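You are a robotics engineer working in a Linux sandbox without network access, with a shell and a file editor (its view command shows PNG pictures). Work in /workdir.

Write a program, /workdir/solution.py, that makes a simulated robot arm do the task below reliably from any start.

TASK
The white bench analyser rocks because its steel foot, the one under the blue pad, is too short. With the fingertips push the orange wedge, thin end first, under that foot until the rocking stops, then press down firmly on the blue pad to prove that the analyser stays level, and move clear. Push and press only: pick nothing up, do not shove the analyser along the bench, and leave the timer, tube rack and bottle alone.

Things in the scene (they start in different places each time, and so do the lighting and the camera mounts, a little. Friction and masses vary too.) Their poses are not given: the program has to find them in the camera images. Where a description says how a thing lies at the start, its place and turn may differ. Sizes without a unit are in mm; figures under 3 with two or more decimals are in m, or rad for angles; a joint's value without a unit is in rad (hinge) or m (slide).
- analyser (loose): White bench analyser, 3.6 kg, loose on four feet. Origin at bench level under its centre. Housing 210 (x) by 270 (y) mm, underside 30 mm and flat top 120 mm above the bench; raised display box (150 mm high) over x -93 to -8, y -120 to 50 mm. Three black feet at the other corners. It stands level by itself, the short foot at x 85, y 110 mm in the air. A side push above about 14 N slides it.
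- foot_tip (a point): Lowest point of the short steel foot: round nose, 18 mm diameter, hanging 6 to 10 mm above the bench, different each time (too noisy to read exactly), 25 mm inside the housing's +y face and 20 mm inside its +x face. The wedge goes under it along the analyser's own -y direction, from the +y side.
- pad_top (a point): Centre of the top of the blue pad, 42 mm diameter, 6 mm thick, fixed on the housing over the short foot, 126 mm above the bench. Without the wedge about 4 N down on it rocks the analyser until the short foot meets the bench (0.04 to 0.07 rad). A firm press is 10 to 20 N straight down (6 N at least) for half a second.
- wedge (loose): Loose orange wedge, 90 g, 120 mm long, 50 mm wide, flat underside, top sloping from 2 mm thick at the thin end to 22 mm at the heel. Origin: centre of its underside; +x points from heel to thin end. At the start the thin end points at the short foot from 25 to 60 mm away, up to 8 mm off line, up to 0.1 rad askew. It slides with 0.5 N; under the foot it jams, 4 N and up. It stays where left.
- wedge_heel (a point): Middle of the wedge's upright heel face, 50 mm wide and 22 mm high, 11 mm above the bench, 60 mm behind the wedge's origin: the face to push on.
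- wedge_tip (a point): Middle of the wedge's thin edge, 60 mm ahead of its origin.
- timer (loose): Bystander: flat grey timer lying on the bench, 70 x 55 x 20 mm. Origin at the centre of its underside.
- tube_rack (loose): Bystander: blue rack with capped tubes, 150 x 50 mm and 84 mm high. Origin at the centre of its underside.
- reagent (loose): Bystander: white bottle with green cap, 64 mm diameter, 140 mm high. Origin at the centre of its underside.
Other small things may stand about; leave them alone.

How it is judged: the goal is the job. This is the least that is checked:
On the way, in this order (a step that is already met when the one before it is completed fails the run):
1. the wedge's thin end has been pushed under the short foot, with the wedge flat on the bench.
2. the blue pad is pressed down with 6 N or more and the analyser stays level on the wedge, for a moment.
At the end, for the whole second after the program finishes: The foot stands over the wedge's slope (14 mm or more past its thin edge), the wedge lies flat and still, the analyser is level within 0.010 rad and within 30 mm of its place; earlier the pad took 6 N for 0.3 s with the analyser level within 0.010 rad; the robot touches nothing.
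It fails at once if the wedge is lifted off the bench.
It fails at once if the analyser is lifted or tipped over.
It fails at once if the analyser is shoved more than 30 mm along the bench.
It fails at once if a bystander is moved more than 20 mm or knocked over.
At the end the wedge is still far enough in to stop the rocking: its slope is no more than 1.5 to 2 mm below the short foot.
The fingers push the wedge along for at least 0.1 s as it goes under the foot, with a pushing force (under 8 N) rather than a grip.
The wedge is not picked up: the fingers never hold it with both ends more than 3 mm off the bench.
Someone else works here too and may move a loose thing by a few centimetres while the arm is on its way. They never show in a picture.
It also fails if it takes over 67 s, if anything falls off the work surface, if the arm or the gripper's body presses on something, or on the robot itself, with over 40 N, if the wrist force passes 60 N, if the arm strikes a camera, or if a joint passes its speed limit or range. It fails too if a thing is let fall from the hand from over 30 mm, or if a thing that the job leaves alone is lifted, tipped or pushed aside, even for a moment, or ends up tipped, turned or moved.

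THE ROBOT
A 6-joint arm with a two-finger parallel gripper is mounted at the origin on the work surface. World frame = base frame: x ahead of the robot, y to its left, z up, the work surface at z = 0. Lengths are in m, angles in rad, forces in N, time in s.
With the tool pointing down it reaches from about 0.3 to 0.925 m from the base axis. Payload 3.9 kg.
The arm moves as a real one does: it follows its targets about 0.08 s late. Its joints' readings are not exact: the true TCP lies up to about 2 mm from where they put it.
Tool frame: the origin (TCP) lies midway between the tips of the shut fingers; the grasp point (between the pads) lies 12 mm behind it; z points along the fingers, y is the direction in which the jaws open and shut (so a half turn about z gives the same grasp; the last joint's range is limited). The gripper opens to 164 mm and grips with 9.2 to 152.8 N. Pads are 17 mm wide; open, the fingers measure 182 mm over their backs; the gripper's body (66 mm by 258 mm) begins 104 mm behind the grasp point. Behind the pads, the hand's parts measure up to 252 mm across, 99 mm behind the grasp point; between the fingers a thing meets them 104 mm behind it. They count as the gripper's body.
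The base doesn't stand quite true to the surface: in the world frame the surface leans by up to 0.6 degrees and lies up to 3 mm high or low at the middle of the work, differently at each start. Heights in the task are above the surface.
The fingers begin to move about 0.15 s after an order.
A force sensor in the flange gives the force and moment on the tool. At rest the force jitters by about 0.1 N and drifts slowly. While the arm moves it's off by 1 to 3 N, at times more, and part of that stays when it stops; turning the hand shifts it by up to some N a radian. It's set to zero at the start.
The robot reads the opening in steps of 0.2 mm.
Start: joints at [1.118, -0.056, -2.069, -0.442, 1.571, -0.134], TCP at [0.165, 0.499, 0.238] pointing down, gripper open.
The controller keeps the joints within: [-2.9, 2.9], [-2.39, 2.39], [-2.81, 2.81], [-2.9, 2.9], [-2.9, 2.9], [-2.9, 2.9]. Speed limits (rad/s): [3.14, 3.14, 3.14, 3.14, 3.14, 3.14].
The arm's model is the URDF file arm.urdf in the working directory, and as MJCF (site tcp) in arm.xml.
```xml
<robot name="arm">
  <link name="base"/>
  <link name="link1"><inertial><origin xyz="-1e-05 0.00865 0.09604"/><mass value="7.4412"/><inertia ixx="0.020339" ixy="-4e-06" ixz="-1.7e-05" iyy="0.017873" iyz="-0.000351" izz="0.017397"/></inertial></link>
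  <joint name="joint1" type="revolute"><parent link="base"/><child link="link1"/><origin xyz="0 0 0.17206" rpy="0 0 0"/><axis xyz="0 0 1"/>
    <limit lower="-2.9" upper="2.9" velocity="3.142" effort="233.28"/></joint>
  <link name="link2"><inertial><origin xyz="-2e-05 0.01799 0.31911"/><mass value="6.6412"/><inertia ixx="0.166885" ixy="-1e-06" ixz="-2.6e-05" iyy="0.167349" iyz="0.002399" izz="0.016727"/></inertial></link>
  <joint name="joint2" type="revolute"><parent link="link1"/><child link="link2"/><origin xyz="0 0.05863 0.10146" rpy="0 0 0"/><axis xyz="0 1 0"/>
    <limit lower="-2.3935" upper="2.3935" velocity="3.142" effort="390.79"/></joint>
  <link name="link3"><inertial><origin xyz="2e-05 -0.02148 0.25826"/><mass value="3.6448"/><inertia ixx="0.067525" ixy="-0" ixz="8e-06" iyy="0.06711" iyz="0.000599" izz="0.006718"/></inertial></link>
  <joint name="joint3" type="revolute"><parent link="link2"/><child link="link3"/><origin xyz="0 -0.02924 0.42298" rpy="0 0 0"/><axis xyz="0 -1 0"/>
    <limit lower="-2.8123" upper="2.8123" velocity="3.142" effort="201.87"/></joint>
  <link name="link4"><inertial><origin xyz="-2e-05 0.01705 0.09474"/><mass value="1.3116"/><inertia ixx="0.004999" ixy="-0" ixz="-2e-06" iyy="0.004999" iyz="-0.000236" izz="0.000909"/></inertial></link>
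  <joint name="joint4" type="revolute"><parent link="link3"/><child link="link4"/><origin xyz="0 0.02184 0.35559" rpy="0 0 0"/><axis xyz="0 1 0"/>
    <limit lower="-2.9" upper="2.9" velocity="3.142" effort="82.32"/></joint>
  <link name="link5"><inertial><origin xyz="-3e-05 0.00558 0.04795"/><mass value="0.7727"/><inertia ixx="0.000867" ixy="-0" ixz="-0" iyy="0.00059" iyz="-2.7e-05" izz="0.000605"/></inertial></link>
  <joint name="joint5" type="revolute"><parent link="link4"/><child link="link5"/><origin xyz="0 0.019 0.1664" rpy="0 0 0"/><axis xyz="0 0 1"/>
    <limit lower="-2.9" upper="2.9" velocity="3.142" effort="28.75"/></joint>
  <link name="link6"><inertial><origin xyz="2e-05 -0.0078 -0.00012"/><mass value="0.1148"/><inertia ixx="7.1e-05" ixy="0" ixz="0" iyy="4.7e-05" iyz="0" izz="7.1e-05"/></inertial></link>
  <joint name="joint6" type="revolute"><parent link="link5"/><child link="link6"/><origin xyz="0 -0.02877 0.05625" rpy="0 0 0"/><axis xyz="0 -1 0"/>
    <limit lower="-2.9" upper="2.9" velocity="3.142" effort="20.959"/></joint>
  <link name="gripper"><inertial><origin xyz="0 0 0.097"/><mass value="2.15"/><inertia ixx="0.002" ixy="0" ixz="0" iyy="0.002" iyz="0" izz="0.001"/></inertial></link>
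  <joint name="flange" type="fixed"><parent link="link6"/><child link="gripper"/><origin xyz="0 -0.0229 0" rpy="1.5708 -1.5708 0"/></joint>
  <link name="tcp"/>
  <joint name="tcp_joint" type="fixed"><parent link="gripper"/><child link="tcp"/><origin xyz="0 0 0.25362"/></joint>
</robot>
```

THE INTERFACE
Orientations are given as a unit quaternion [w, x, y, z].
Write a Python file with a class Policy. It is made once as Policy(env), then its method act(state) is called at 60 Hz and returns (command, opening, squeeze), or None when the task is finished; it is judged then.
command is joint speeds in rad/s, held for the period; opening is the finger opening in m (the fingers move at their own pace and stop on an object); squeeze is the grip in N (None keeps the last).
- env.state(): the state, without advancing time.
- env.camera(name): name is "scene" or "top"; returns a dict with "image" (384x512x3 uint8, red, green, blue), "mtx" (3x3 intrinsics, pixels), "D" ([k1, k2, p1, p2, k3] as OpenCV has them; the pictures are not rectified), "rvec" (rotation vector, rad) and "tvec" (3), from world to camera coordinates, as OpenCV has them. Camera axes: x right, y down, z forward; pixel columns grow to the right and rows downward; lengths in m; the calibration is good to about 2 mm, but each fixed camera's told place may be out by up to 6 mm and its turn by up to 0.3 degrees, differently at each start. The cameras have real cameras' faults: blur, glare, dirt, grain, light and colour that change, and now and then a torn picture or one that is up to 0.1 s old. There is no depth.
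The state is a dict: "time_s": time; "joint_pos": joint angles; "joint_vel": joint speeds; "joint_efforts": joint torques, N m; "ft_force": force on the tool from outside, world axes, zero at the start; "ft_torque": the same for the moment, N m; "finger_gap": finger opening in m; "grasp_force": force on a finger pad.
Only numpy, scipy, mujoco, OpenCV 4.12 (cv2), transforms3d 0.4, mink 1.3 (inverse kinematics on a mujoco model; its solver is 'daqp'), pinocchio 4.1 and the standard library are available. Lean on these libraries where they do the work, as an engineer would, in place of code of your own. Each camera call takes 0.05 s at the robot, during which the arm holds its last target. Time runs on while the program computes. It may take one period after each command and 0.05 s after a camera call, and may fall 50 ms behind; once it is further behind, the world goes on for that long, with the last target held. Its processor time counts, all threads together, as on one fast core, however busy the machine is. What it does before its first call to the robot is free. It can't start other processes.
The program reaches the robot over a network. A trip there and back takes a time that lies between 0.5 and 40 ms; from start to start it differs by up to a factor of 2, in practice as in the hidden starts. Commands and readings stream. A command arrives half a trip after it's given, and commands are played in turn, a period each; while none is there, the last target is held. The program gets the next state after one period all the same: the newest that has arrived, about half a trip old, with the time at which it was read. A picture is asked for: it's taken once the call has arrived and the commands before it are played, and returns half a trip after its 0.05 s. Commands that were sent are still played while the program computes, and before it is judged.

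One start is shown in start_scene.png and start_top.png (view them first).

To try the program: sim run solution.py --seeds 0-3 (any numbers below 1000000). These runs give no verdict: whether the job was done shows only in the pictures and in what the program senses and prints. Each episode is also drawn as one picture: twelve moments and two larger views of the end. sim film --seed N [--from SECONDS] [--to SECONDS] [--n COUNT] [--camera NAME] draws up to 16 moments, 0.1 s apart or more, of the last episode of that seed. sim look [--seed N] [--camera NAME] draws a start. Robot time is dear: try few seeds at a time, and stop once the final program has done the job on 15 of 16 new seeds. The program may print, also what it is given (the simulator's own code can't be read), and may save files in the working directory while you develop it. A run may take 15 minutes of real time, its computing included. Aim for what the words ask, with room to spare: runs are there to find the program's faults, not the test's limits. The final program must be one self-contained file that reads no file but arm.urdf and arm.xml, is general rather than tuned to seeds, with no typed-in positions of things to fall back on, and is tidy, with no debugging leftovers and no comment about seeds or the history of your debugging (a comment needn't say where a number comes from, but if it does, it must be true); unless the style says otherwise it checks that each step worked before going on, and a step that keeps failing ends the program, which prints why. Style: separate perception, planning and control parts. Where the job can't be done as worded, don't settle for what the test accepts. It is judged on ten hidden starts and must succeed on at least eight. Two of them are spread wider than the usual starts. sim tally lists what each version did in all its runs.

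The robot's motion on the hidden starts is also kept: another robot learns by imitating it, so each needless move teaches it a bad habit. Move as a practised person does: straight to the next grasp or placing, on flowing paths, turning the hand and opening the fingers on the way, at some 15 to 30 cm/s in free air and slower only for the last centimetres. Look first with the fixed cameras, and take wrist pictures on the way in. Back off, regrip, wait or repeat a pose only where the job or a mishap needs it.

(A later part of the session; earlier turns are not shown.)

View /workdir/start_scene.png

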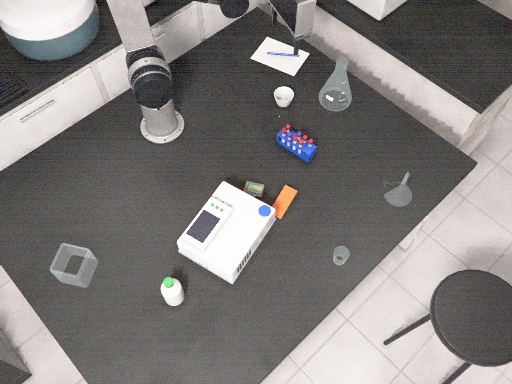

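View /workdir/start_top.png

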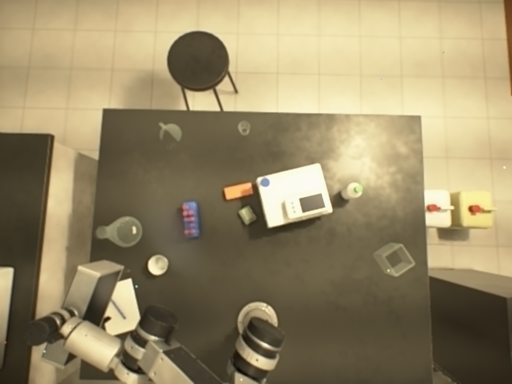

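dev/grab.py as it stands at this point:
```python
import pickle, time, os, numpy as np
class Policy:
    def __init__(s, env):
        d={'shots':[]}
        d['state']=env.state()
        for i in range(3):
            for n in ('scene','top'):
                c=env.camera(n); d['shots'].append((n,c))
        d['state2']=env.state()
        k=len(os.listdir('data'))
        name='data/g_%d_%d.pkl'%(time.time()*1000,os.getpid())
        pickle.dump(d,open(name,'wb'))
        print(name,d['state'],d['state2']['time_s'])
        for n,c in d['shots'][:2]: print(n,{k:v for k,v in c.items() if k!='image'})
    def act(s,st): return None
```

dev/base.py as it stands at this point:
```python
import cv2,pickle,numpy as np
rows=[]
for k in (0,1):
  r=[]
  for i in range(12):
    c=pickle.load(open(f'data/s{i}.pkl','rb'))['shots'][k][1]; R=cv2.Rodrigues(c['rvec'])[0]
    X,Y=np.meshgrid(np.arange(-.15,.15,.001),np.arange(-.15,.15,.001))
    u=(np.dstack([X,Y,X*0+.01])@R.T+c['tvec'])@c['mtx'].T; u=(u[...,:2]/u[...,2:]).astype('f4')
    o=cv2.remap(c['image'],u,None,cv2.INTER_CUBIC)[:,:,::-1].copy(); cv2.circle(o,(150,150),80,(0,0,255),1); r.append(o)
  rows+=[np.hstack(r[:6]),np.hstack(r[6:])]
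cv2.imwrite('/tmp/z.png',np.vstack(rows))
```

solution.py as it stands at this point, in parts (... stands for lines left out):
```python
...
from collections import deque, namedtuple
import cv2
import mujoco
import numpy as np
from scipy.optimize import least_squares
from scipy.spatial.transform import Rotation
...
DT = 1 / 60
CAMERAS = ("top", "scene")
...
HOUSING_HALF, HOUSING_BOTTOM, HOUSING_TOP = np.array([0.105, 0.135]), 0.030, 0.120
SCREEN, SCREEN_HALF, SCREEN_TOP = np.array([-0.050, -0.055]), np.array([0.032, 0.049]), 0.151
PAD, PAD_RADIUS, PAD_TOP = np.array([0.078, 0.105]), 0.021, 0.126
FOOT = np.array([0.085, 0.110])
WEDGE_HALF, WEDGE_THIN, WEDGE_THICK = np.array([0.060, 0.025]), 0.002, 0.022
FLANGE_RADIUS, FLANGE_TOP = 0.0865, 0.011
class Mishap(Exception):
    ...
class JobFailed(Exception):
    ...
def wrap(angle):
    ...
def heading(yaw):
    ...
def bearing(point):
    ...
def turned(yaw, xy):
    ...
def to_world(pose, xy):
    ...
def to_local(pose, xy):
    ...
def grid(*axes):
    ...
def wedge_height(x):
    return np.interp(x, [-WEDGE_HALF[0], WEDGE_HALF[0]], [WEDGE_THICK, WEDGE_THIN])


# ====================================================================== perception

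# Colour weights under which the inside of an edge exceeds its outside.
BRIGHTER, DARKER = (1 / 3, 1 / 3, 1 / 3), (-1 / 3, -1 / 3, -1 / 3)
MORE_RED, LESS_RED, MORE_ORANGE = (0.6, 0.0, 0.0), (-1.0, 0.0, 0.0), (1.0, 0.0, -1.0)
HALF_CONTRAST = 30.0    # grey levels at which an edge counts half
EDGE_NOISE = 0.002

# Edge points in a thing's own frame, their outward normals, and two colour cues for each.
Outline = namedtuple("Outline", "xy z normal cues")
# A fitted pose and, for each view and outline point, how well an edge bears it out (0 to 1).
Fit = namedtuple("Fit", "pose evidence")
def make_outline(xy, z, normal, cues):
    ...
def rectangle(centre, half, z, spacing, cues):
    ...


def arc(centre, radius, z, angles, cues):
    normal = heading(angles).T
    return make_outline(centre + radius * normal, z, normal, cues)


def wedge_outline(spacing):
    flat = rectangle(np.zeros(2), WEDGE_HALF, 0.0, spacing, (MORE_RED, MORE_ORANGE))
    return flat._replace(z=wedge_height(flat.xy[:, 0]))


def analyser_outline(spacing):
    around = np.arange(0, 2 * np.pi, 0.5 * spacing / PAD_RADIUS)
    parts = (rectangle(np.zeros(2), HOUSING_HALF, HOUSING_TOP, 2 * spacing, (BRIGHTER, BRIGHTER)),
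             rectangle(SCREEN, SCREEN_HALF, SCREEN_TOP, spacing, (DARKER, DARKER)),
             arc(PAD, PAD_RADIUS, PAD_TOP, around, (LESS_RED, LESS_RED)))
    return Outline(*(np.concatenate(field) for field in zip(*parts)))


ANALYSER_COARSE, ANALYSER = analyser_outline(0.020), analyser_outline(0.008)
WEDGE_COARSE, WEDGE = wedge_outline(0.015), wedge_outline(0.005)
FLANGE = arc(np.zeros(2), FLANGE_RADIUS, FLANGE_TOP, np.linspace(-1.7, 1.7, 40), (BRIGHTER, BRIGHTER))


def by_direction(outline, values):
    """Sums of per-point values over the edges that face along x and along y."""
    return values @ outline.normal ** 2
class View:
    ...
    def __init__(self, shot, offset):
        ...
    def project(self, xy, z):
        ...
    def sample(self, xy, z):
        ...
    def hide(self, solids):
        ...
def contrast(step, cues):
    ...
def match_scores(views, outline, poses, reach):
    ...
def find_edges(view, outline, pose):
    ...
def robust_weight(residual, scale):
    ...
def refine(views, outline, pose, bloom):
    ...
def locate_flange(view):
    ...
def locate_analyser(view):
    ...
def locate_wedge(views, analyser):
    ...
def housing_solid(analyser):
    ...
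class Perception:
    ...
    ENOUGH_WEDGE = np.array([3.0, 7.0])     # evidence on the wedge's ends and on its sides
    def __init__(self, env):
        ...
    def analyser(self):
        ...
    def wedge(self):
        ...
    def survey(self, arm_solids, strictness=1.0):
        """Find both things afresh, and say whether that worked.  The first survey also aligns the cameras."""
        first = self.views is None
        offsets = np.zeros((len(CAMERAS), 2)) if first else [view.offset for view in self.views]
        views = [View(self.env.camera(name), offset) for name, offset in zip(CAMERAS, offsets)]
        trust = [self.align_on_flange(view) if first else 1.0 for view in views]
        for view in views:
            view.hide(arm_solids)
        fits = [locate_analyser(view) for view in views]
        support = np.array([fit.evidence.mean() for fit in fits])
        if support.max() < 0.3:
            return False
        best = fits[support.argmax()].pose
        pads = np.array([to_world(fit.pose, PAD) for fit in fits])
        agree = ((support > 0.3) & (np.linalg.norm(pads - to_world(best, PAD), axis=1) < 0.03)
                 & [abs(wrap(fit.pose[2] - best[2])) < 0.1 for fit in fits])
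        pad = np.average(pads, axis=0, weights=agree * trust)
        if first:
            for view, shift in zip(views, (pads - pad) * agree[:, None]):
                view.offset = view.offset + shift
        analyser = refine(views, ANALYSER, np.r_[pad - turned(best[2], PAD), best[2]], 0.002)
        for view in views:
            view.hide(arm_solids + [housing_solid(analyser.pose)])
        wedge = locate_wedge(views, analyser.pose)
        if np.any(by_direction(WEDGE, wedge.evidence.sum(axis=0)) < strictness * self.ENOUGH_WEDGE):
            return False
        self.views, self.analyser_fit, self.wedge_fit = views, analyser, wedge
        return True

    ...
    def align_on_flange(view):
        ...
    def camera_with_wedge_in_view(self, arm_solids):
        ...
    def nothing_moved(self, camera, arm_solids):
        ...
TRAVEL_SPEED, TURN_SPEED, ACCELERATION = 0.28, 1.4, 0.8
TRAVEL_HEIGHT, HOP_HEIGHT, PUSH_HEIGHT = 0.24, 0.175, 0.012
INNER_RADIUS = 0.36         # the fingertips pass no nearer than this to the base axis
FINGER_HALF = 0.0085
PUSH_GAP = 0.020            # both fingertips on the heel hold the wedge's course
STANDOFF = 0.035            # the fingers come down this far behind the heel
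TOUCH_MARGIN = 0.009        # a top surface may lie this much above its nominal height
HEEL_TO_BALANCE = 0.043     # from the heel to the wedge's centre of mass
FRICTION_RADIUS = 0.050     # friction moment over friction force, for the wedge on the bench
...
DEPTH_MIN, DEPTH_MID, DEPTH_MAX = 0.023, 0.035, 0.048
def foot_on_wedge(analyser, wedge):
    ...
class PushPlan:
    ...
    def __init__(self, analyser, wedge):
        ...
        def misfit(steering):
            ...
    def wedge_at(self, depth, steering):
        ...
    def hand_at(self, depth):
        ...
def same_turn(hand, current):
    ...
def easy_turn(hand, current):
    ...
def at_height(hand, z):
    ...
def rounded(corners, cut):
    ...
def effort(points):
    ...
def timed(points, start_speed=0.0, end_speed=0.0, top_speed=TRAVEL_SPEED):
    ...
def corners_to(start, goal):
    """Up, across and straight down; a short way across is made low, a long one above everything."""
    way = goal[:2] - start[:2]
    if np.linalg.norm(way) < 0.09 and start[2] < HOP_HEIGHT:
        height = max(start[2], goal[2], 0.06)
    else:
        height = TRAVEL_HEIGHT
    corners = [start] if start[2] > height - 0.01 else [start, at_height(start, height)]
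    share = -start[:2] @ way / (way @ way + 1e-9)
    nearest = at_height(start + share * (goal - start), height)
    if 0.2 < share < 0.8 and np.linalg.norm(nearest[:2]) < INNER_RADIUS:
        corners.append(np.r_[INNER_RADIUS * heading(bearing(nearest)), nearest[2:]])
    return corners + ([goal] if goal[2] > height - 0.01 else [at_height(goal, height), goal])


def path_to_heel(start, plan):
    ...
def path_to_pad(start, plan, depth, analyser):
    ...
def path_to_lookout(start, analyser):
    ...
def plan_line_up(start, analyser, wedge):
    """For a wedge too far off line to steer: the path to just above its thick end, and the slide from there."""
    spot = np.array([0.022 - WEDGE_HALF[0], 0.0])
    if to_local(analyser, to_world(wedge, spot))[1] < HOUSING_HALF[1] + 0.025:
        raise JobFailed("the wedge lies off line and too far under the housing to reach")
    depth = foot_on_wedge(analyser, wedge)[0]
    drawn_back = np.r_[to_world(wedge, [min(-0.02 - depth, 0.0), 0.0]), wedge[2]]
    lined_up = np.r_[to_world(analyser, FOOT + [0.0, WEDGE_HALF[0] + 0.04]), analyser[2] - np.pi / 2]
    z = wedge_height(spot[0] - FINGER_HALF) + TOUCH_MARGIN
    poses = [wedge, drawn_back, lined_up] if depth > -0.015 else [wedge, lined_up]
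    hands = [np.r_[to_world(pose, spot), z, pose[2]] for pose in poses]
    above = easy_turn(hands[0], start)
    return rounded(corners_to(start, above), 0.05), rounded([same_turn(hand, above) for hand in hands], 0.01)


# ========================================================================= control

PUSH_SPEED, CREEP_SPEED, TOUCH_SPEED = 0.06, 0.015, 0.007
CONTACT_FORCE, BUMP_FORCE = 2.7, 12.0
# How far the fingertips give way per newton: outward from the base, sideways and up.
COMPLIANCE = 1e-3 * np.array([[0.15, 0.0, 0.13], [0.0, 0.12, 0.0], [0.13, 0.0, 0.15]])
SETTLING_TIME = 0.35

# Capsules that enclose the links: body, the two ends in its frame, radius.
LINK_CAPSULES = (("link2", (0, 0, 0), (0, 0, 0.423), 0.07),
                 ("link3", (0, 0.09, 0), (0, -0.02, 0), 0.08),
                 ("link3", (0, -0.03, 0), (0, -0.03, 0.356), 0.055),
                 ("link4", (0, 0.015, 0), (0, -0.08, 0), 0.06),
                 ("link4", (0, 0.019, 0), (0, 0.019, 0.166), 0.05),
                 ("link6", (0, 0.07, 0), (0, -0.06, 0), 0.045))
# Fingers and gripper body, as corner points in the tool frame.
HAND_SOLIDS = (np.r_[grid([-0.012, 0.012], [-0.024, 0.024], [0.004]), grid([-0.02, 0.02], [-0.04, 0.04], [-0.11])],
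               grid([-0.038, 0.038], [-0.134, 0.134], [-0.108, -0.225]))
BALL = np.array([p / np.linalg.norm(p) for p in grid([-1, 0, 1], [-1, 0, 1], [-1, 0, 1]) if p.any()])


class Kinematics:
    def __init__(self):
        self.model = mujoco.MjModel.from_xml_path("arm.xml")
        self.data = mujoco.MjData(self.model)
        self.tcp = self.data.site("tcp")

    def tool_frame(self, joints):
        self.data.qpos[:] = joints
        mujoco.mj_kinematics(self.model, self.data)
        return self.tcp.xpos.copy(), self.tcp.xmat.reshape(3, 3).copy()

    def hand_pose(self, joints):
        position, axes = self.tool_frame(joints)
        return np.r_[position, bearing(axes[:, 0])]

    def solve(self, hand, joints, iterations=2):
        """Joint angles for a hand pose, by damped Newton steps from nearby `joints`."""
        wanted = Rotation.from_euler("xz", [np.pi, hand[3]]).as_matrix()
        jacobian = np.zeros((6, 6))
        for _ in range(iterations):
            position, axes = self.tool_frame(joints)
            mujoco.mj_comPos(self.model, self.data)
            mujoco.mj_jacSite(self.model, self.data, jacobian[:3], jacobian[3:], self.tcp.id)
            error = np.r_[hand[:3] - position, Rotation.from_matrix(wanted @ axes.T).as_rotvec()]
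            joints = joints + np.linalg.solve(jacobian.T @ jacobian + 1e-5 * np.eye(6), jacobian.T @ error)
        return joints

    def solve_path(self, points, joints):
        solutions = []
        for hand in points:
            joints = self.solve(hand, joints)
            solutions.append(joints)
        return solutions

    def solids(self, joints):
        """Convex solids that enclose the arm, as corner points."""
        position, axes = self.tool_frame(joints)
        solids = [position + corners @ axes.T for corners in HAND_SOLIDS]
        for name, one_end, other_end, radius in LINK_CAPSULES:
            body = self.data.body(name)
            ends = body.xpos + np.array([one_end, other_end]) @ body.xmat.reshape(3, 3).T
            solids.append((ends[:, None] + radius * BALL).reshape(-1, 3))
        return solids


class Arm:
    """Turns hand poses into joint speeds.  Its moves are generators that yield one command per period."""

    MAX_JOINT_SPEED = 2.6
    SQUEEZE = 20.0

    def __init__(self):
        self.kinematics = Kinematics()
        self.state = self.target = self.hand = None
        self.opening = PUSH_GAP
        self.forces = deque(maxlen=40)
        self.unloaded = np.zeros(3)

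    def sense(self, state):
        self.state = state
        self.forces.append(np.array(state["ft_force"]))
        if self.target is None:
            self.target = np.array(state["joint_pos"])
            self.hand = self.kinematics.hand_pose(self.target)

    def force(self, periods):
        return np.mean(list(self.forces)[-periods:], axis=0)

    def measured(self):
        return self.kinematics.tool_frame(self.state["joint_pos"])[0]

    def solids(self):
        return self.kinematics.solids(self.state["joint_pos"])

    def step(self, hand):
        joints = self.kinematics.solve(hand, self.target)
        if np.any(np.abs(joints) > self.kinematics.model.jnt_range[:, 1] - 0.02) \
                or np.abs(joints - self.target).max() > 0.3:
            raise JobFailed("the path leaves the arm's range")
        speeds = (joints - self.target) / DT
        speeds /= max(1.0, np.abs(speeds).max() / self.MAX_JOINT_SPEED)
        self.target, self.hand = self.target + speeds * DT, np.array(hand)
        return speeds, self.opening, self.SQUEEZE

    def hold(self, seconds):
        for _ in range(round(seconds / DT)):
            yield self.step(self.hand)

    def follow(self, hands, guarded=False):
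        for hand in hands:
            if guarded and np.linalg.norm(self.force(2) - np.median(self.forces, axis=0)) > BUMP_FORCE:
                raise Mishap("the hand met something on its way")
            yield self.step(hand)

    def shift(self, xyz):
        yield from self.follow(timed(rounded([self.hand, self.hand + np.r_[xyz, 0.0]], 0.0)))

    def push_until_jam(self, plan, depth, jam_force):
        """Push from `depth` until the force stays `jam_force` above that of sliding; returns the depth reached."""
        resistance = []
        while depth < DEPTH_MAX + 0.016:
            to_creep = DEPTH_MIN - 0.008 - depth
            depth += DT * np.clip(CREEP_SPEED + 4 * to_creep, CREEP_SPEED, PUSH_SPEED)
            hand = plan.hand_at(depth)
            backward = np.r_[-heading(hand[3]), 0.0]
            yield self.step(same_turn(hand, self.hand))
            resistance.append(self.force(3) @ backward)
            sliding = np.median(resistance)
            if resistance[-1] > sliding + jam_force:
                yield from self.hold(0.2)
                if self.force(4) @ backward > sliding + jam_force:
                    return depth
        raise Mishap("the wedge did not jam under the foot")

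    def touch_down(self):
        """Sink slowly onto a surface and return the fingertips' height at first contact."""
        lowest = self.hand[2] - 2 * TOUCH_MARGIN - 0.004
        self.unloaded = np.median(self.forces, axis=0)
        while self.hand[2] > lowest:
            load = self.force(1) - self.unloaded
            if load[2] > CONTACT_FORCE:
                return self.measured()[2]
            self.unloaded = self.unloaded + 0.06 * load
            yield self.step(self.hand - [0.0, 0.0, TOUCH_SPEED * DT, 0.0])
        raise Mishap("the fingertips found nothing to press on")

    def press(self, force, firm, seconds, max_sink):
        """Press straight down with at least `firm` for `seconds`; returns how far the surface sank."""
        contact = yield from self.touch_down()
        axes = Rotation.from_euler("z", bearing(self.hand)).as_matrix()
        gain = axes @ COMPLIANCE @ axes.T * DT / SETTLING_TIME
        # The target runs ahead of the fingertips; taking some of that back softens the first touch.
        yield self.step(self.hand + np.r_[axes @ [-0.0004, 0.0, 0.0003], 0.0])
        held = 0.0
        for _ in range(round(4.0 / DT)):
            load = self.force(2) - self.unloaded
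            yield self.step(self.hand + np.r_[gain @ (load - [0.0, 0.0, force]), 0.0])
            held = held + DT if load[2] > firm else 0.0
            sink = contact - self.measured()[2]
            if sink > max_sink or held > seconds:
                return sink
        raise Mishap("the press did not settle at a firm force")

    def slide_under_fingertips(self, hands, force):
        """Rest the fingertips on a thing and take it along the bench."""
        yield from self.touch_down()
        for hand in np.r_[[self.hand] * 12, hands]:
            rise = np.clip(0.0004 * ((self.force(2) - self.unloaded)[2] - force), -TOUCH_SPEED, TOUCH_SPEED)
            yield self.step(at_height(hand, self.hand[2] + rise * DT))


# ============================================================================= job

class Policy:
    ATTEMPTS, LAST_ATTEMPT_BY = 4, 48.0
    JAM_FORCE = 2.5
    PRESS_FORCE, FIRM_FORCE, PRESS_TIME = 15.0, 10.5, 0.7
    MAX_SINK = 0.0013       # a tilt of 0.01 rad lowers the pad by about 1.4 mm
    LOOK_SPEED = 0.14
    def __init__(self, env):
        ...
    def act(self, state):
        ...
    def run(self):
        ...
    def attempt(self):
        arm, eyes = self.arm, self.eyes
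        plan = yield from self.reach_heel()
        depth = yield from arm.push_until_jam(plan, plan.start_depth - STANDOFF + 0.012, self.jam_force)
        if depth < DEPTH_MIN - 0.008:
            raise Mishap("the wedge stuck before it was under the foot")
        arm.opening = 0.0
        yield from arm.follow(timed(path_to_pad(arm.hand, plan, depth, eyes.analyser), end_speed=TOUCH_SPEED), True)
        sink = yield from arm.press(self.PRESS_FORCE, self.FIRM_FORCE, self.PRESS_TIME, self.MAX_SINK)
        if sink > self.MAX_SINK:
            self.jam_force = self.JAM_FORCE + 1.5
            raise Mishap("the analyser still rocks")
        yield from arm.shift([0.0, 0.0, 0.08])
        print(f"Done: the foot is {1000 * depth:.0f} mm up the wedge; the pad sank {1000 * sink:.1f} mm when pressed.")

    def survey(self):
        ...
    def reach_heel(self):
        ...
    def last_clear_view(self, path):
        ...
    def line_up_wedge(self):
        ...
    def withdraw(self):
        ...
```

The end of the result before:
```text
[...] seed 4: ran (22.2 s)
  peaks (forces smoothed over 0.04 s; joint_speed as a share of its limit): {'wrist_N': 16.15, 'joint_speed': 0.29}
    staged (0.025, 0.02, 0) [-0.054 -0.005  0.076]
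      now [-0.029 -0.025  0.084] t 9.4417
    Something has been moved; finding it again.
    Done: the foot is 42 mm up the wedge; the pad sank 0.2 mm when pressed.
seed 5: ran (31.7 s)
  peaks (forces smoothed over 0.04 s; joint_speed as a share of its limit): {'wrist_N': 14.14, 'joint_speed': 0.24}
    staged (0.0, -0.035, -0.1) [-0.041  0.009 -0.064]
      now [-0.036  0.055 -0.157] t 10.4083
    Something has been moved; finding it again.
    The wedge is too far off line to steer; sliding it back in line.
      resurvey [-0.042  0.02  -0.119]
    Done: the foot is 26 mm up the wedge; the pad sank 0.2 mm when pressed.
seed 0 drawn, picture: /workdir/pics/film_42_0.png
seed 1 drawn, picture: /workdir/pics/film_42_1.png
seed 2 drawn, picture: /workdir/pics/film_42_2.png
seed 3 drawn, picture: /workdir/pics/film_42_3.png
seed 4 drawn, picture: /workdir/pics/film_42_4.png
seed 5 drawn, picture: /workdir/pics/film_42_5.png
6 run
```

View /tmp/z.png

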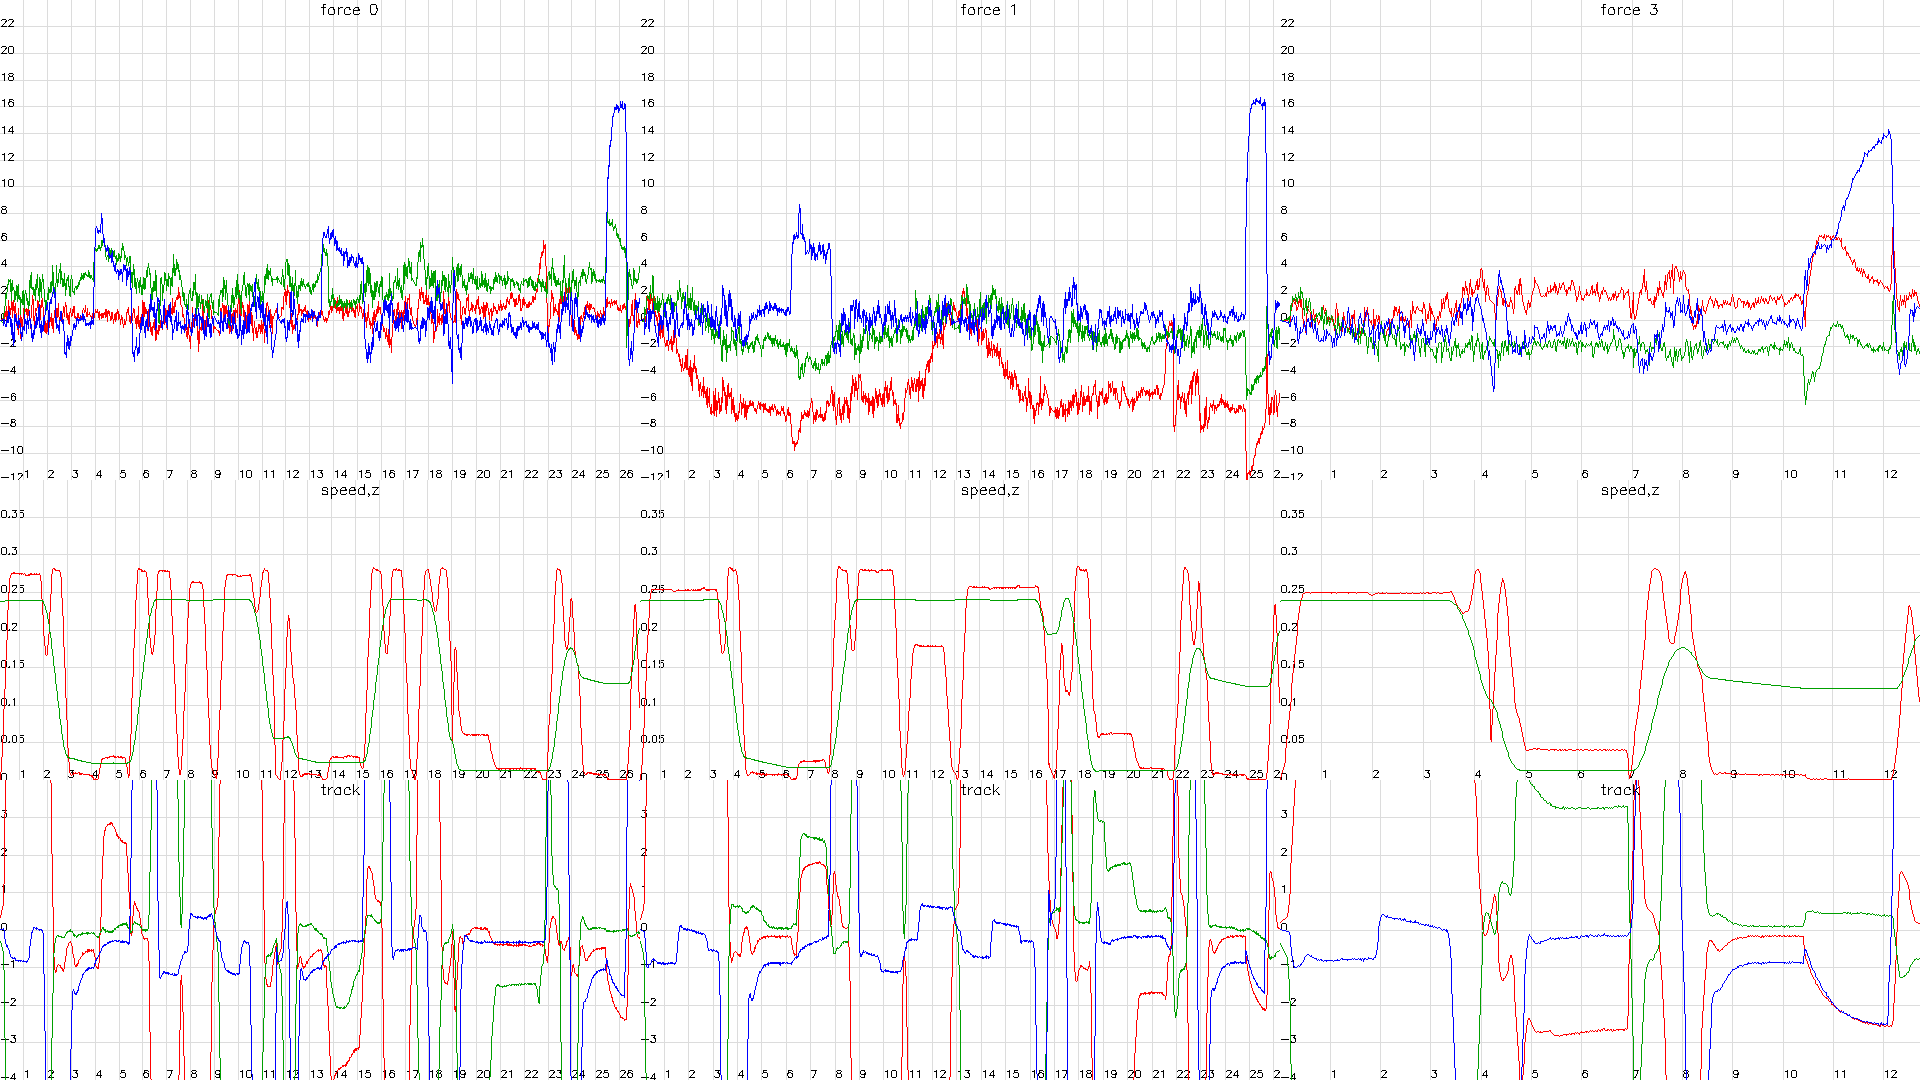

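```bash
cd /workdir; cat > dev/check.py <<'E'
import sys,pickle; sys.path.insert(0,'.')
from solution import *
np.set_printoptions(precision=1,suppress=True,linewidth=200)
K=Kinematics(); ims=[]
for s in sys.argv[1:]:
    d=pickle.load(open(f'data/run{s}.pkl','rb')); L=d['log']; g=lambda k:np.array([l[k] for l in L]); ph=g('phase'); F=g('ft_force'); T=g('tcp')
    so=K.solids(L[-1]['joint_pos']); V=[View(x[1],o) for x,o in zip(d['shots'][-2:],d['offsets'])]
    for v in V: v.hide(so)
    a=refine(V,ANALYSER,d['analyser'],.002)
    for v in V: v.hide(so+[housing_solid(a.pose)])
    w=locate_wedge(V,a.pose)
    P=np.flatnonzero(['push_until' in p for p in ph]); out=''
    if len(P):
        P=P[P>P[-1]-400]; y=L[P[-1]]['hand'][3]; u=heading(y)*np.sign(heading(y)@heading(d['wedge'][2])); f=-F[P,:2]@u; f3=np.convolve(f,np.ones(3)/3,'valid')-np.median(f)
        out='jam %.1f noise %.1f holds %d'%(f3.max(),f3[:-40].max(),sum('push_until_jam/hold' in p for p in ph)//12)
    D=np.flatnonzero(['press/touch' in p for p in ph]); D=D[D>D[-1]-250]; un=np.median(F[D[0]-39:D[0]+1],0); mx=0
    for i in D[:-2]: l=F[i]-un; mx=max(mx,l[2]); un=un+.06*l
    fz=(F-un)[D[-1]:,2]
    print(s,'foot(depth,off,askew)',np.array(foot_on_wedge(a.pose,w.pose))*1e3,'ev',by_direction(WEDGE,w.evidence.sum(0)).round(),'an moved',(a.pose-d['analyser'])*1e3,out,'touch noise %.1f padz %.1f press max %.1f t>10 %.2f'%(mx,T[D[-1],2]*1e3,fz.max(),(fz>10).sum()/60),'qmax',np.abs(g('joint_pos')).max(0),'cpu %.2f'%g('cpu').max())
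    A,B=[cv2.cvtColor(d['shots'][k][1]['image'],cv2.COLOR_RGB2GRAY) for k in (1,-1)]
    ims.append(np.dstack([A,A,B]))
while len(ims)%4: ims.append(ims[0]*0)
cv2.imwrite('/tmp/y.png',np.vstack([np.hstack(ims[r:r+4]) for r in range(0,len(ims),4)]))
E
python dev/check.py 0 1 2 3 4 5 7 11 20
```

View /workdir/pics/film_42_5.png

```text
0 foot(depth,off,askew) [41.6 -2.1 15.8] ev [ 8. 18.] an moved [-0.2  0.2 -1.6] jam 4.4 noise 0.8 holds 1 touch noise 0.8 padz 128.6 press max 16.4 t>10 0.78 qmax [1.1 0.5 2.4 1.3 1.6 1.7] cpu 0.08
1 foot(depth,off,askew) [34.9  2.  60.7] ev [ 9. 21.] an moved [ 0.5 -0.3 -6.5] jam 5.2 noise 0.7 holds 1 touch noise 0.6 padz 125.3 press max 16.4 t>10 0.82 qmax [1.1 0.8 2.2 1.  1.6 1. ] cpu 0.09
2 foot(depth,off,askew) [ -77.7  123.7 -101. ] ev [13. 11.] an moved [-0.1  0.4 -4.9] jam 5.1 noise 1.2 holds 1 touch noise 0.9 padz 124.7 press max 17.7 t>10 0.78 qmax [1.1 0.6 2.7 1.5 1.6 1.6] cpu 0.08
3 foot(depth,off,askew) [23.3 -3.2 33.7] ev [ 9. 28.] an moved [ 0.2 -0.1 -0.9]  touch noise 0.6 padz 122.5 press max 14.5 t>10 0.85 qmax [1.1 0.6 2.5 1.2 1.6 0.6] cpu 0.08
4 foot(depth,off,askew) [ 39.   -6.5 -27.5] ev [18. 19.] an moved [-0.1  0.4  3. ] jam 5.2 noise 0.6 holds 1 touch noise 0.6 padz 128.8 press max 16.3 t>10 0.82 qmax [1.1 0.5 2.3 1.2 1.6 1.5] cpu 0.08
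5 foot(depth,off,askew) [25.7  1.  39.7] ev [ 1. 20.] an moved [-0.3  0.8 -1. ] jam 3.9 noise 0.8 holds 1 touch noise 0.7 padz 124.7 press max 14.3 t>10 0.80 qmax [1.1 0.7 2.2 1.  1.6 1.6] cpu 0.08
7 foot(depth,off,askew) [-56.1  -9.1 895. ] ev [1. 3.] an moved [ 0.1 -0.1 -1.5] jam 5.0 noise 1.3 holds 1 touch noise 0.7 padz 128.7 press max 15.5 t>10 0.78 qmax [1.1 0.5 2.4 1.3 1.6 2.2] cpu 0.11
11 foot(depth,off,askew) [27.  -4.4  2.2] ev [16. 23.] an moved [-0.6  0.   0.6] jam 4.2 noise 0.9 holds 1 touch noise 0.6 padz 123.2 press max 15.7 t>10 0.82 qmax [1.1 0.5 2.4 1.3 1.6 2. ] cpu 0.11
20 foot(depth,off,askew) [36.   1.4  9.3] ev [ 9. 24.] an moved [ 0.2  0.6 -8.6] jam 5.2 noise 0.6 holds 1 touch noise 0.9 padz 126.9 press max 15.8 t>10 0.80 qmax [1.1 0.7 2.3 1.1 1.6 0.2] cpu 0.08
```

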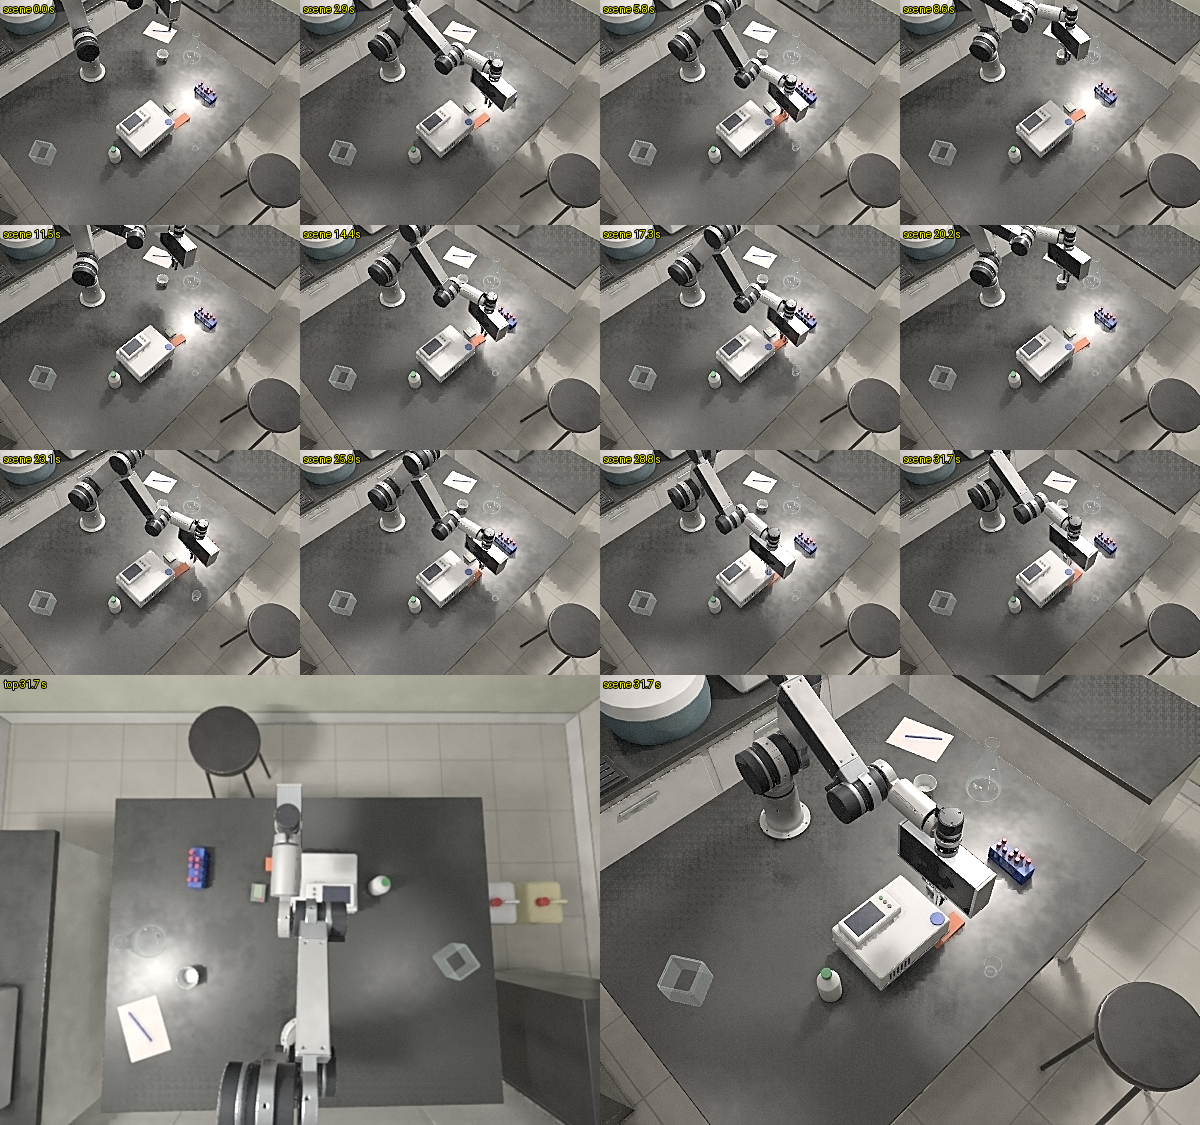

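```bash
cd /workdir; python - <<'E'
s=open('solution.py').read()
def rep(a,b):
    global s
    assert s.count(a)==1,a
    s=s.replace(a,b)
rep("(0.6, 0.0, 0.0), (-1.0","(0.35, 0.0, 0.0), (-1.0")
rep('''        if np.any(by_direction(WEDGE, wedge.evidence.sum(axis=0)) < strictness * self.ENOUGH_WEDGE):
            return False
''','''        visible = [find_edges(view, WEDGE, wedge.pose)[2].sum() for view in views]
        if (np.any(by_direction(WEDGE, wedge.evidence.sum(axis=0)) < strictness * self.ENOUGH_WEDGE)
                or max(wedge.evidence.sum(axis=1) / np.maximum(visible, 15)) < 0.5):
            return False
''')
rep('''    if np.linalg.norm(way) < 0.09 and start[2] < HOP_HEIGHT:
        height = max(start[2], goal[2], 0.06)
    else:
        height = TRAVEL_HEIGHT
''','''    height = max(start[2], goal[2], 0.06) if np.linalg.norm(way) < 0.11 else TRAVEL_HEIGHT
''')
rep('''    def solve(self, hand, joints, iterations=2):
        """Joint angles for a hand pose, by damped Newton steps from nearby `joints`."""
        wanted = Rotation.from_euler("xz", [np.pi, hand[3]]).as_matrix()
        jacobian = np.zeros((6, 6))
        for _ in range(iterations):
''','''    def orientation(self, hand):
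        """Pointing down; low and close to the base the hand leans outward, so that the elbow need not fold shut."""
        wrist_from_shoulder = np.hypot(np.linalg.norm(hand[:2]) - self.WRIST_LENGTH, hand[2])
        lean = np.clip((self.WRIST_CLEARANCE - wrist_from_shoulder) / self.HAND_LENGTH, 0.0, 0.35)
        outward = Rotation.from_rotvec(lean * np.r_[heading(bearing(hand) + np.pi / 2), 0.0])
        return (outward * Rotation.from_euler("xz", [np.pi, hand[3]])).as_matrix()

    def solve(self, hand, joints):
        """Joint angles for a hand pose, by damped Newton steps from nearby `joints`."""
        wanted = self.orientation(hand)
        jacobian = np.zeros((6, 6))
        for _ in range(2):
''')
rep('''class Kinematics:
''','''class Kinematics:
    WRIST_LENGTH, HAND_LENGTH, WRIST_CLEARANCE = 0.223, 0.277, 0.185

''')
rep("MAX_SINK = 0.0013       # a tilt of 0.01 rad lowers the pad by about 1.4 mm","MAX_SINK = 0.0008       # a tilt of 0.01 rad lowers the pad by about 1.4 mm")
rep("self.unloaded + 0.06 * load","self.unloaded + 0.06 * np.clip(load, -0.7, 0.7)")
rep('''        if np.any(np.abs(joints) > self.kinematics.model.jnt_range[:, 1] - 0.02) \\
                or np.abs(joints - self.target).max() > 0.3:''','''        if (np.any(np.abs(joints) > self.kinematics.model.jnt_range[:, 1] - 0.02)
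                or np.abs(joints - self.target).max() > 0.3):''')
rep('''        yield from arm.follow(timed(path_to_pad(arm.hand, plan, depth, eyes.analyser), end_speed=TOUCH_SPEED), True)
''','''        path = path_to_pad(arm.hand, plan, depth, eyes.analyser)
        yield from arm.follow(timed(path, end_speed=TOUCH_SPEED), True)
''')
s=s.replace("), True)","), guarded=True)")
open('solution.py','w').write(s)
E
grep -n "guarded=True" solution.py; python dev/t3.py | grep -e None -e False -e "'.*F"| cut -c1-120; python dev/check.py 2 7 | cut -c1-80
cat > dev/t5.py <<'E'
import sys; sys.path.insert(0,'.')
from solution import *
np.set_printoptions(precision=2,suppress=True,linewidth=200)
rng=np.random.default_rng(0); Q=[];V=[];bad=0;T=[]
for n in range(250):
    foot=heading(rng.uniform(-.7,.7))*rng.uniform(.4,.78); yaw=rng.uniform(-np.pi,np.pi)
    an=np.r_[foot-turned(yaw,FOOT),yaw]; w=np.r_[to_world(an,FOOT+[rng.uniform(-.012,.012),rng.uniform(.08,.13)]),yaw-np.pi/2+rng.uniform(-.15,.15)]
    pl=PushPlan(an,w); r=np.linalg.norm(pl.hand_at(pl.start_depth-STANDOFF)[:2])
    if not .31<r<.91: continue
    a=Arm(); a.sense(dict(ft_force=np.zeros(3),joint_pos=np.array([1.118,-0.056,-2.069,-0.442,1.571,-0.134]))); q=[];v=[]
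    def go(H):
        for h in H: v.append(a.step(h)[0]); q.append(a.target)
    try:
        go(timed(path_to_heel(a.hand,pl),end_speed=.06))
        go([same_turn(pl.hand_at(d),a.hand) for d in np.arange(pl.start_depth-STANDOFF+.012,.048,.001)])
        go(timed(path_to_pad(a.hand,pl,.048,an))); go(timed(path_to_lookout(a.hand,an)))
    except JobFailed as e: bad+=1; print('bad',r,foot,yaw,a.target,a.hand)
    if not pl.feasible: print('infeasible',foot_on_wedge(an,w))
    Q.append(np.abs(q).max(0)); V.append(np.abs(v).max(0))
print(len(Q),bad,np.max(Q,0),np.max(V,0))
E
python dev/t5.py; sim run dev/grab.py --seeds 100-123 | awk '/^seed/{s=$2; sub(":","",s)} /data\/g_/{system("mv "$1" data/s"s".pkl")}'; sed "s/^for f in .*/for f in [f's{i}' for i in range(100,124)]:/" dev/t3.py > dev/t6.py; python dev/t6.py
```

```text
720:        yield from arm.follow(timed(path, end_speed=TOUCH_SPEED), guarded=True)
747:                yield from arm.follow(timed(path, end_speed=PUSH_SPEED), guarded=True)
749:            yield from arm.follow(timed(path[:index + 1], end_speed=self.LOOK_SPEED), guarded=True)
751:                yield from arm.follow(timed(path[index:], self.LOOK_SPEED, PUSH_SPEED), guarded=True)
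772:        yield from self.arm.follow(timed(approach, end_speed=TOUCH_SPEED), guarded=True)
       single [None, array([1.255, 0.862])]
       single [None, array([ 0.011, -0.05 ])]
       single [None, array([-0.624, -0.359]), 'TTTTTTTTTTT.T']
       single [None, array([ 0.27 , -1.859]), 'TTTTTTTTTTTT']
       single [None, array([ 1.86 , -0.378]), 'TTTTTTTTTT']
       single [None, array([0.597, 0.376]), 'TTTTTTTTTTT']
2 foot(depth,off,askew) [42.   1.4 -3.2] ev [9. 8.] an moved [-0.1  0.4 -4.9] ja
7 foot(depth,off,askew) [-56.6  -2.7 848. ] ev [0. 1.] an moved [ 0.1 -0.1 -1.5]
232 0 [1.35 1.04 2.7  1.47 1.57 2.67] [0.89 1.35 0.95 1.71 0.18 1.48]
s100 True [10. 24. 15. 29.] [0.663 0.724] [-0.052 -0.008  0.049] -> [-0.001 -0.007] [-0.028 -0.646] True look 1 left 0.05 z 0.05 cpu 0.07 0.02
       single [array([-1.039,  0.665]), array([ 0.766, -0.45 ])]
s101 True [11. 24. 17. 37.] [0.629 0.557] [-0.054 -0.018  0.103] -> [-0.001 -0.016] [-0.065 -1.334] True look 0 left 0.05 z 0.05 cpu 0.05 0.01
       single [array([-1.074,  0.089]), array([ 1.435, -0.316])]
s102 True [ 9. 15.  9. 42.] [0.655 0.652] [-0.054 -0.012  0.098] -> [-0.001 -0.007] [-0.019 -1.187] True look 0 left 0.04 z 0.04 cpu 0.07 0.02
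       single [None, array([ 1.672, -0.042])]
s103 True [ 6. 27.  7. 23.] [0.67 0.64] [-0.036  0.002  0.05 ] -> [0.001 0.009] [ 0.063 -0.582] True look 1 left 0.04 z 0.04 cpu 0.06 0.01
       single [array([-1.518,  0.028]), array([ 1.373, -0.514])]
s104 True [ 5. 25. 10. 34.] [0.727 0.68 ] [-0.052 -0.005  0.027] -> [-0.    -0.005] [-0.022 -0.366] True look 1 left 0.05 z 0.06 cpu 0.07 0.01
       single [array([-0.041, -0.178]), array([ 0.401, -0.68 ])]
s105 True [ 6. 20.  4. 26.] [0.67  0.789] [-0.057 -0.001  0.04 ] -> [0.    0.003] [ 0.028 -0.4  ] True look 0 left 0.06 z 0.06 cpu 0.07 0.01
       single [None, array([-0.736,  3.039])]
s106 True [ 9. 20. 11. 29.] [0.676 0.645] [-0.036  0.009 -0.047] -> [0.001 0.01 ] [0.044 0.799] True look 1 left 0.05 z 0.06 cpu 0.06 0.01
       single [None, array([1.497, 1.162])]
s107 True [11. 22.  9. 34.] [0.722 0.719] [-0.037  0.015 -0.08 ] -> [0.002 0.018] [0.08  1.367] True look 1 left 0.04 z 0.05 cpu 0.06 0.01
       single [array([ 0.059, -0.308]), array([0.673, 0.208])]
s108 True [ 3. 20.  7. 27.] [0.742 0.687] [-0.044  0.007 -0.007] -> [0.001 0.011] [0.06  0.227] True look 1 left 0.04 z 0.05 cpu 0.06 0.01
       single [None, array([-0.507, -0.123])]
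s109 True [ 3. 23.  8. 42.] [0.589 0.78 ] [-0.034  0.003  0.008] -> [0.001 0.006] [ 0.037 -0.028] True look 1 left 0.18 z 0.18 cpu 0.06 0.02
       single [array([-1.325,  3.363]), array([-2.145,  2.769])]
s110 True [ 6. 21.  6. 17.] [0.684 0.538] [-0.027 -0.001 -0.064] -> [-0.001 -0.01 ] [-0.073  0.863] True look 1 left 0.04 z 0.04 cpu 0.07 0.01
       single [None, array([-2.579, -0.028])]
s111 True [ 5. 28. 12. 42.] [0.756 0.702] [-0.054  0.01  -0.044] -> [0.001 0.01 ] [0.048 0.612] True look 0 left 0.05 z 0.05 cpu 0.07 0.02
       single [array([-0.075, -1.764]), array([-0.476,  2.574])]
s112 True [ 6. 27. 15. 26.] [0.724 0.54 ] [-0.054  0.004 -0.033] -> [0.    0.003] [0.008 0.402] True look 1 left 0.04 z 0.05 cpu 0.06 0.01
       single [None, array([ 0.633, -0.595])]
s113 True [ 3. 18. 15. 43.] [0.711 0.67 ] [-0.043 -0.001 -0.079] -> [-0.001 -0.01 ] [-0.077  0.878] True look 1 left 0.21 z 0.21 cpu 0.07 0.02
       single [None, array([0.647, 1.703])]
s114 True [ 4. 24. 17. 40.] [0.768 0.605] [-0.04  -0.013  0.09 ] -> [-0.001 -0.013] [-0.049 -1.368] True look 1 left 0.22 z 0.22 cpu 0.06 0.02
       single [array([-0.628, -0.877]), array([ 1.548, -0.443])]
s115 True [ 5. 14.  8. 34.] [0.65  0.583] [-0.045  0.015 -0.072] -> [0.002 0.017] [0.077 1.099] True look 1 left 0.06 z 0.06 cpu 0.06 0.01
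       single [None, array([-0.334, -0.12 ])]
s116 True [ 5. 11. 14. 32.] [0.67  0.529] [-0.035  0.    -0.038] -> [-0.    -0.004] [-0.031  0.483] True look 0 left 0.05 z 0.05 cpu 0.06 0.01
       single [None, array([0.363, 1.46 ])]
s117 True [ 6. 28. 18. 37.] [0.775 0.536] [-0.049  0.008 -0.05 ] -> [0.001 0.008] [0.033 0.685] True look 0 left 0.04 z 0.05 cpu 0.06 0.02
       single [array([-1.428, -0.008]), array([1.267, 0.628])]
s118 True [ 7. 26.  6. 32.] [0.786 0.303] [-0.047  0.011 -0.027] -> [0.001 0.015] [0.08  0.517] True look 1 left 0.27 z 0.24 cpu 0.06 0.02
       single [array([ 0.806, -1.54 ]), None]
s119 True [ 3. 15. 17. 43.] [0.486 0.698] [-0.044  0.004  0.024] -> [0.001 0.008] [ 0.054 -0.192] True look 1 left 0.05 z 0.06 cpu 0.06 0.01
       single [None, array([ 2.124, -1.17 ])]
s120 True [ 4. 21. 17. 39.] [0.631 0.722] [-0.043 -0.013  0.108] -> [-0.001 -0.01 ] [-0.03  -1.516] True look 0 left 0.05 z 0.05 cpu 0.06 0.02
       single [array([0.252, 0.008]), array([ 0.742, -1.482])]
s121 True [ 5. 30. 13. 42.] [0.802 0.659] [-0.041  0.    -0.053] -> [-0.    -0.005] [-0.043  0.638] True look 0 left 0.15 z 0.15 cpu 0.06 0.02
       single [array([0.121, 0.051]), array([ 0.172, -0.185])]
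s122 True [ 8. 18.  9. 25.] [0.663 0.532] [-0.052 -0.007  0.078] -> [-0.    -0.003] [-0.001 -0.93 ] True look 1 left 0.04 z 0.04 cpu 0.07 0.01
       single [None, array([-1.364,  0.162])]
s123 True [ 5. 20. 14. 30.] [0.74  0.699] [-0.056 -0.017  0.092] -> [-0.001 -0.016] [-0.068 -1.182] True look 1 left 0.05 z 0.06 cpu 0.06 0.01
       single [None, array([ 0.11 , -1.256])]
```

```bash
cd /workdir; python - <<'E'
s=open('solution.py').read()
def rep(a,b):
    global s
    assert s.count(a)==1,a
    s=s.replace(a,b)
rep("(0.35, 0.0, 0.0), (-1.0","(1.0, 0.0, 0.0), (-1.0")
rep('''def wedge_outline(spacing):
    flat = rectangle(np.zeros(2), WEDGE_HALF, 0.0, spacing, (MORE_RED, MORE_ORANGE))''','''def wedge_outline(spacing, brightness):
    """Glare can bleach the wedge, so plain brightness counts too, with the given weight."""
    flat = rectangle(np.zeros(2), WEDGE_HALF, 0.0, spacing, (np.multiply(brightness, MORE_RED), MORE_ORANGE))''')
rep("wedge_outline(0.015), wedge_outline(0.005)","wedge_outline(0.015, 0.35), wedge_outline(0.005, 0.8)")
open('solution.py','w').write(s)
E
wc -l solution.py; python dev/t3.py > /tmp/a; python dev/t6.py >> /tmp/a; grep -B1 -e None -e False -e "'.*F" /tmp/a | cut -c1-200; grep True /tmp/a | cut -c1-50 | paste - - -; python dev/check.py 2 | cut -c1-80; python -c "
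import pickle,cv2,numpy as np
S=pickle.load(open('data/s118.pkl','rb'))['shots']; cv2.imwrite('/tmp/z.png',np.hstack([S[k][1]['image'][:,:,::-1] for k in (0,1)]))"
```

View /tmp/z.png

```text
784 solution.py
s11 True [ 0.  0. 12. 34.] [0.02  0.697] [-0.028 -0.012  0.09 ] -> [-0.002 -0.013] [-0.046 -1.646] True look 1 left 0.04 z 0.05 cpu 0.04 0.01
       single [None, array([ 0.096, -0.181])]
--
s118 True [ 9. 31. 10. 37.] [0.786 0.303] [-0.048  0.01  -0.009] -> [0.001 0.015] [0.081 0.281] True look 1 left 0.18 z 0.19 cpu 0.06 0.02
       single [array([ 0.812, -2.022]), None]
s0 True [14. 36.  8. 35.] [0.821 0.768] [-0.049 -0	s1 True [ 9. 39. 19. 44.] [0.747 0.682] [-0.052  0	s2 True [ 8. 34.  8. 37.] [0.671 0.731] [-0.03  -0
s3 True [ 6. 40. 17. 44.] [0.74  0.566] [-0.041 -0	s4 True [12. 39. 10. 43.] [0.787 0.691] [-0.053 -0	s5 True [14. 23.  9. 23.] [0.608 0.807] [-0.041  0
s6 True [16. 41.  8. 36.] [0.854 0.777] [-0.049 -0	s7 True [ 6. 39.  5. 13.] [0.809 0.724] [-0.026 -0	s8 True [ 7. 28. 18. 32.] [0.715 0.558] [-0.039  0
s9 True [18. 33. 19. 36.] [0.54  0.525] [-0.054  0	s10 True [16. 39.  4. 35.] [0.662 0.792] [-0.05   	s11 True [ 0.  0. 12. 34.] [0.02  0.697] [-0.028 -
run12 True [16. 42. 16. 31.] [0.79  0.553] [-0.048	run13 True [11. 32. 15. 38.] [0.754 0.737] [-0.044	run14 True [16. 39.  8. 42.] [0.758 0.614] [-0.052
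run15 True [14. 38.  8. 30.] [0.62  0.755] [-0.051	run16 True [16. 41.  6. 31.] [0.788 0.661] [-0.054	run17 True [13. 27. 18. 31.] [0.65  0.734] [-0.04 
run18 True [16. 38.  8. 36.] [0.811 0.71 ] [-0.048	run19 True [14. 34.  7. 32.] [0.741 0.715] [-0.054	run20 True [ 5. 38. 16. 43.] [0.653 0.654] [-0.028
run21 True [14. 33. 10. 28.] [0.796 0.688] [-0.039	run22 True [16. 37. 16. 32.] [0.731 0.631] [-0.055	run23 True [12. 35. 13. 34.] [0.671 0.58 ] [-0.032
s100 True [17. 23. 18. 26.] [0.663 0.724] [-0.052 	s101 True [15. 27. 16. 32.] [0.629 0.557] [-0.054 	s102 True [13. 23.  8. 36.] [0.655 0.652] [-0.054 
s103 True [ 8. 38.  8. 24.] [0.67 0.64] [-0.036  0	s104 True [10. 41. 11. 37.] [0.727 0.68 ] [-0.052 	s105 True [13. 36.  2. 27.] [0.67  0.789] [-0.056 
s106 True [10. 34. 13. 40.] [0.676 0.645] [-0.035 	s107 True [16. 27.  9. 34.] [0.722 0.719] [-0.038 	s108 True [10. 37.  8. 27.] [0.742 0.687] [-0.043 
s109 True [ 3. 38. 17. 44.] [0.589 0.78 ] [-0.029 	s110 True [ 9. 36.  8. 21.] [0.684 0.538] [-0.027 	s111 True [ 6. 41. 15. 45.] [0.756 0.702] [-0.053 
s112 True [13. 37. 15. 30.] [0.724 0.54 ] [-0.053 	s113 True [ 6. 35. 18. 40.] [0.711 0.67 ] [-0.042 	s114 True [ 5. 33. 17. 40.] [0.768 0.605] [-0.04  
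s115 True [14. 29.  9. 32.] [0.65  0.583] [-0.045 	s116 True [ 7. 29. 18. 35.] [0.67  0.529] [-0.034 	s117 True [12. 39. 18. 37.] [0.775 0.536] [-0.049 
s118 True [ 9. 31. 10. 37.] [0.786 0.303] [-0.048 	s119 True [15. 23. 18. 33.] [0.486 0.698] [-0.043 	s120 True [ 2. 27. 17. 33.] [0.631 0.722] [-0.041 
s121 True [ 5. 40. 17. 44.] [0.802 0.659] [-0.039 	s122 True [13. 28.  9. 31.] [0.663 0.532] [-0.051 	s123 True [10. 28. 17. 35.] [0.74  0.699] [-0.056 
2 foot(depth,off,askew) [40.8 -1.1  2.4] ev [10. 13.] an moved [-0.1  0.4 -4.9]
```

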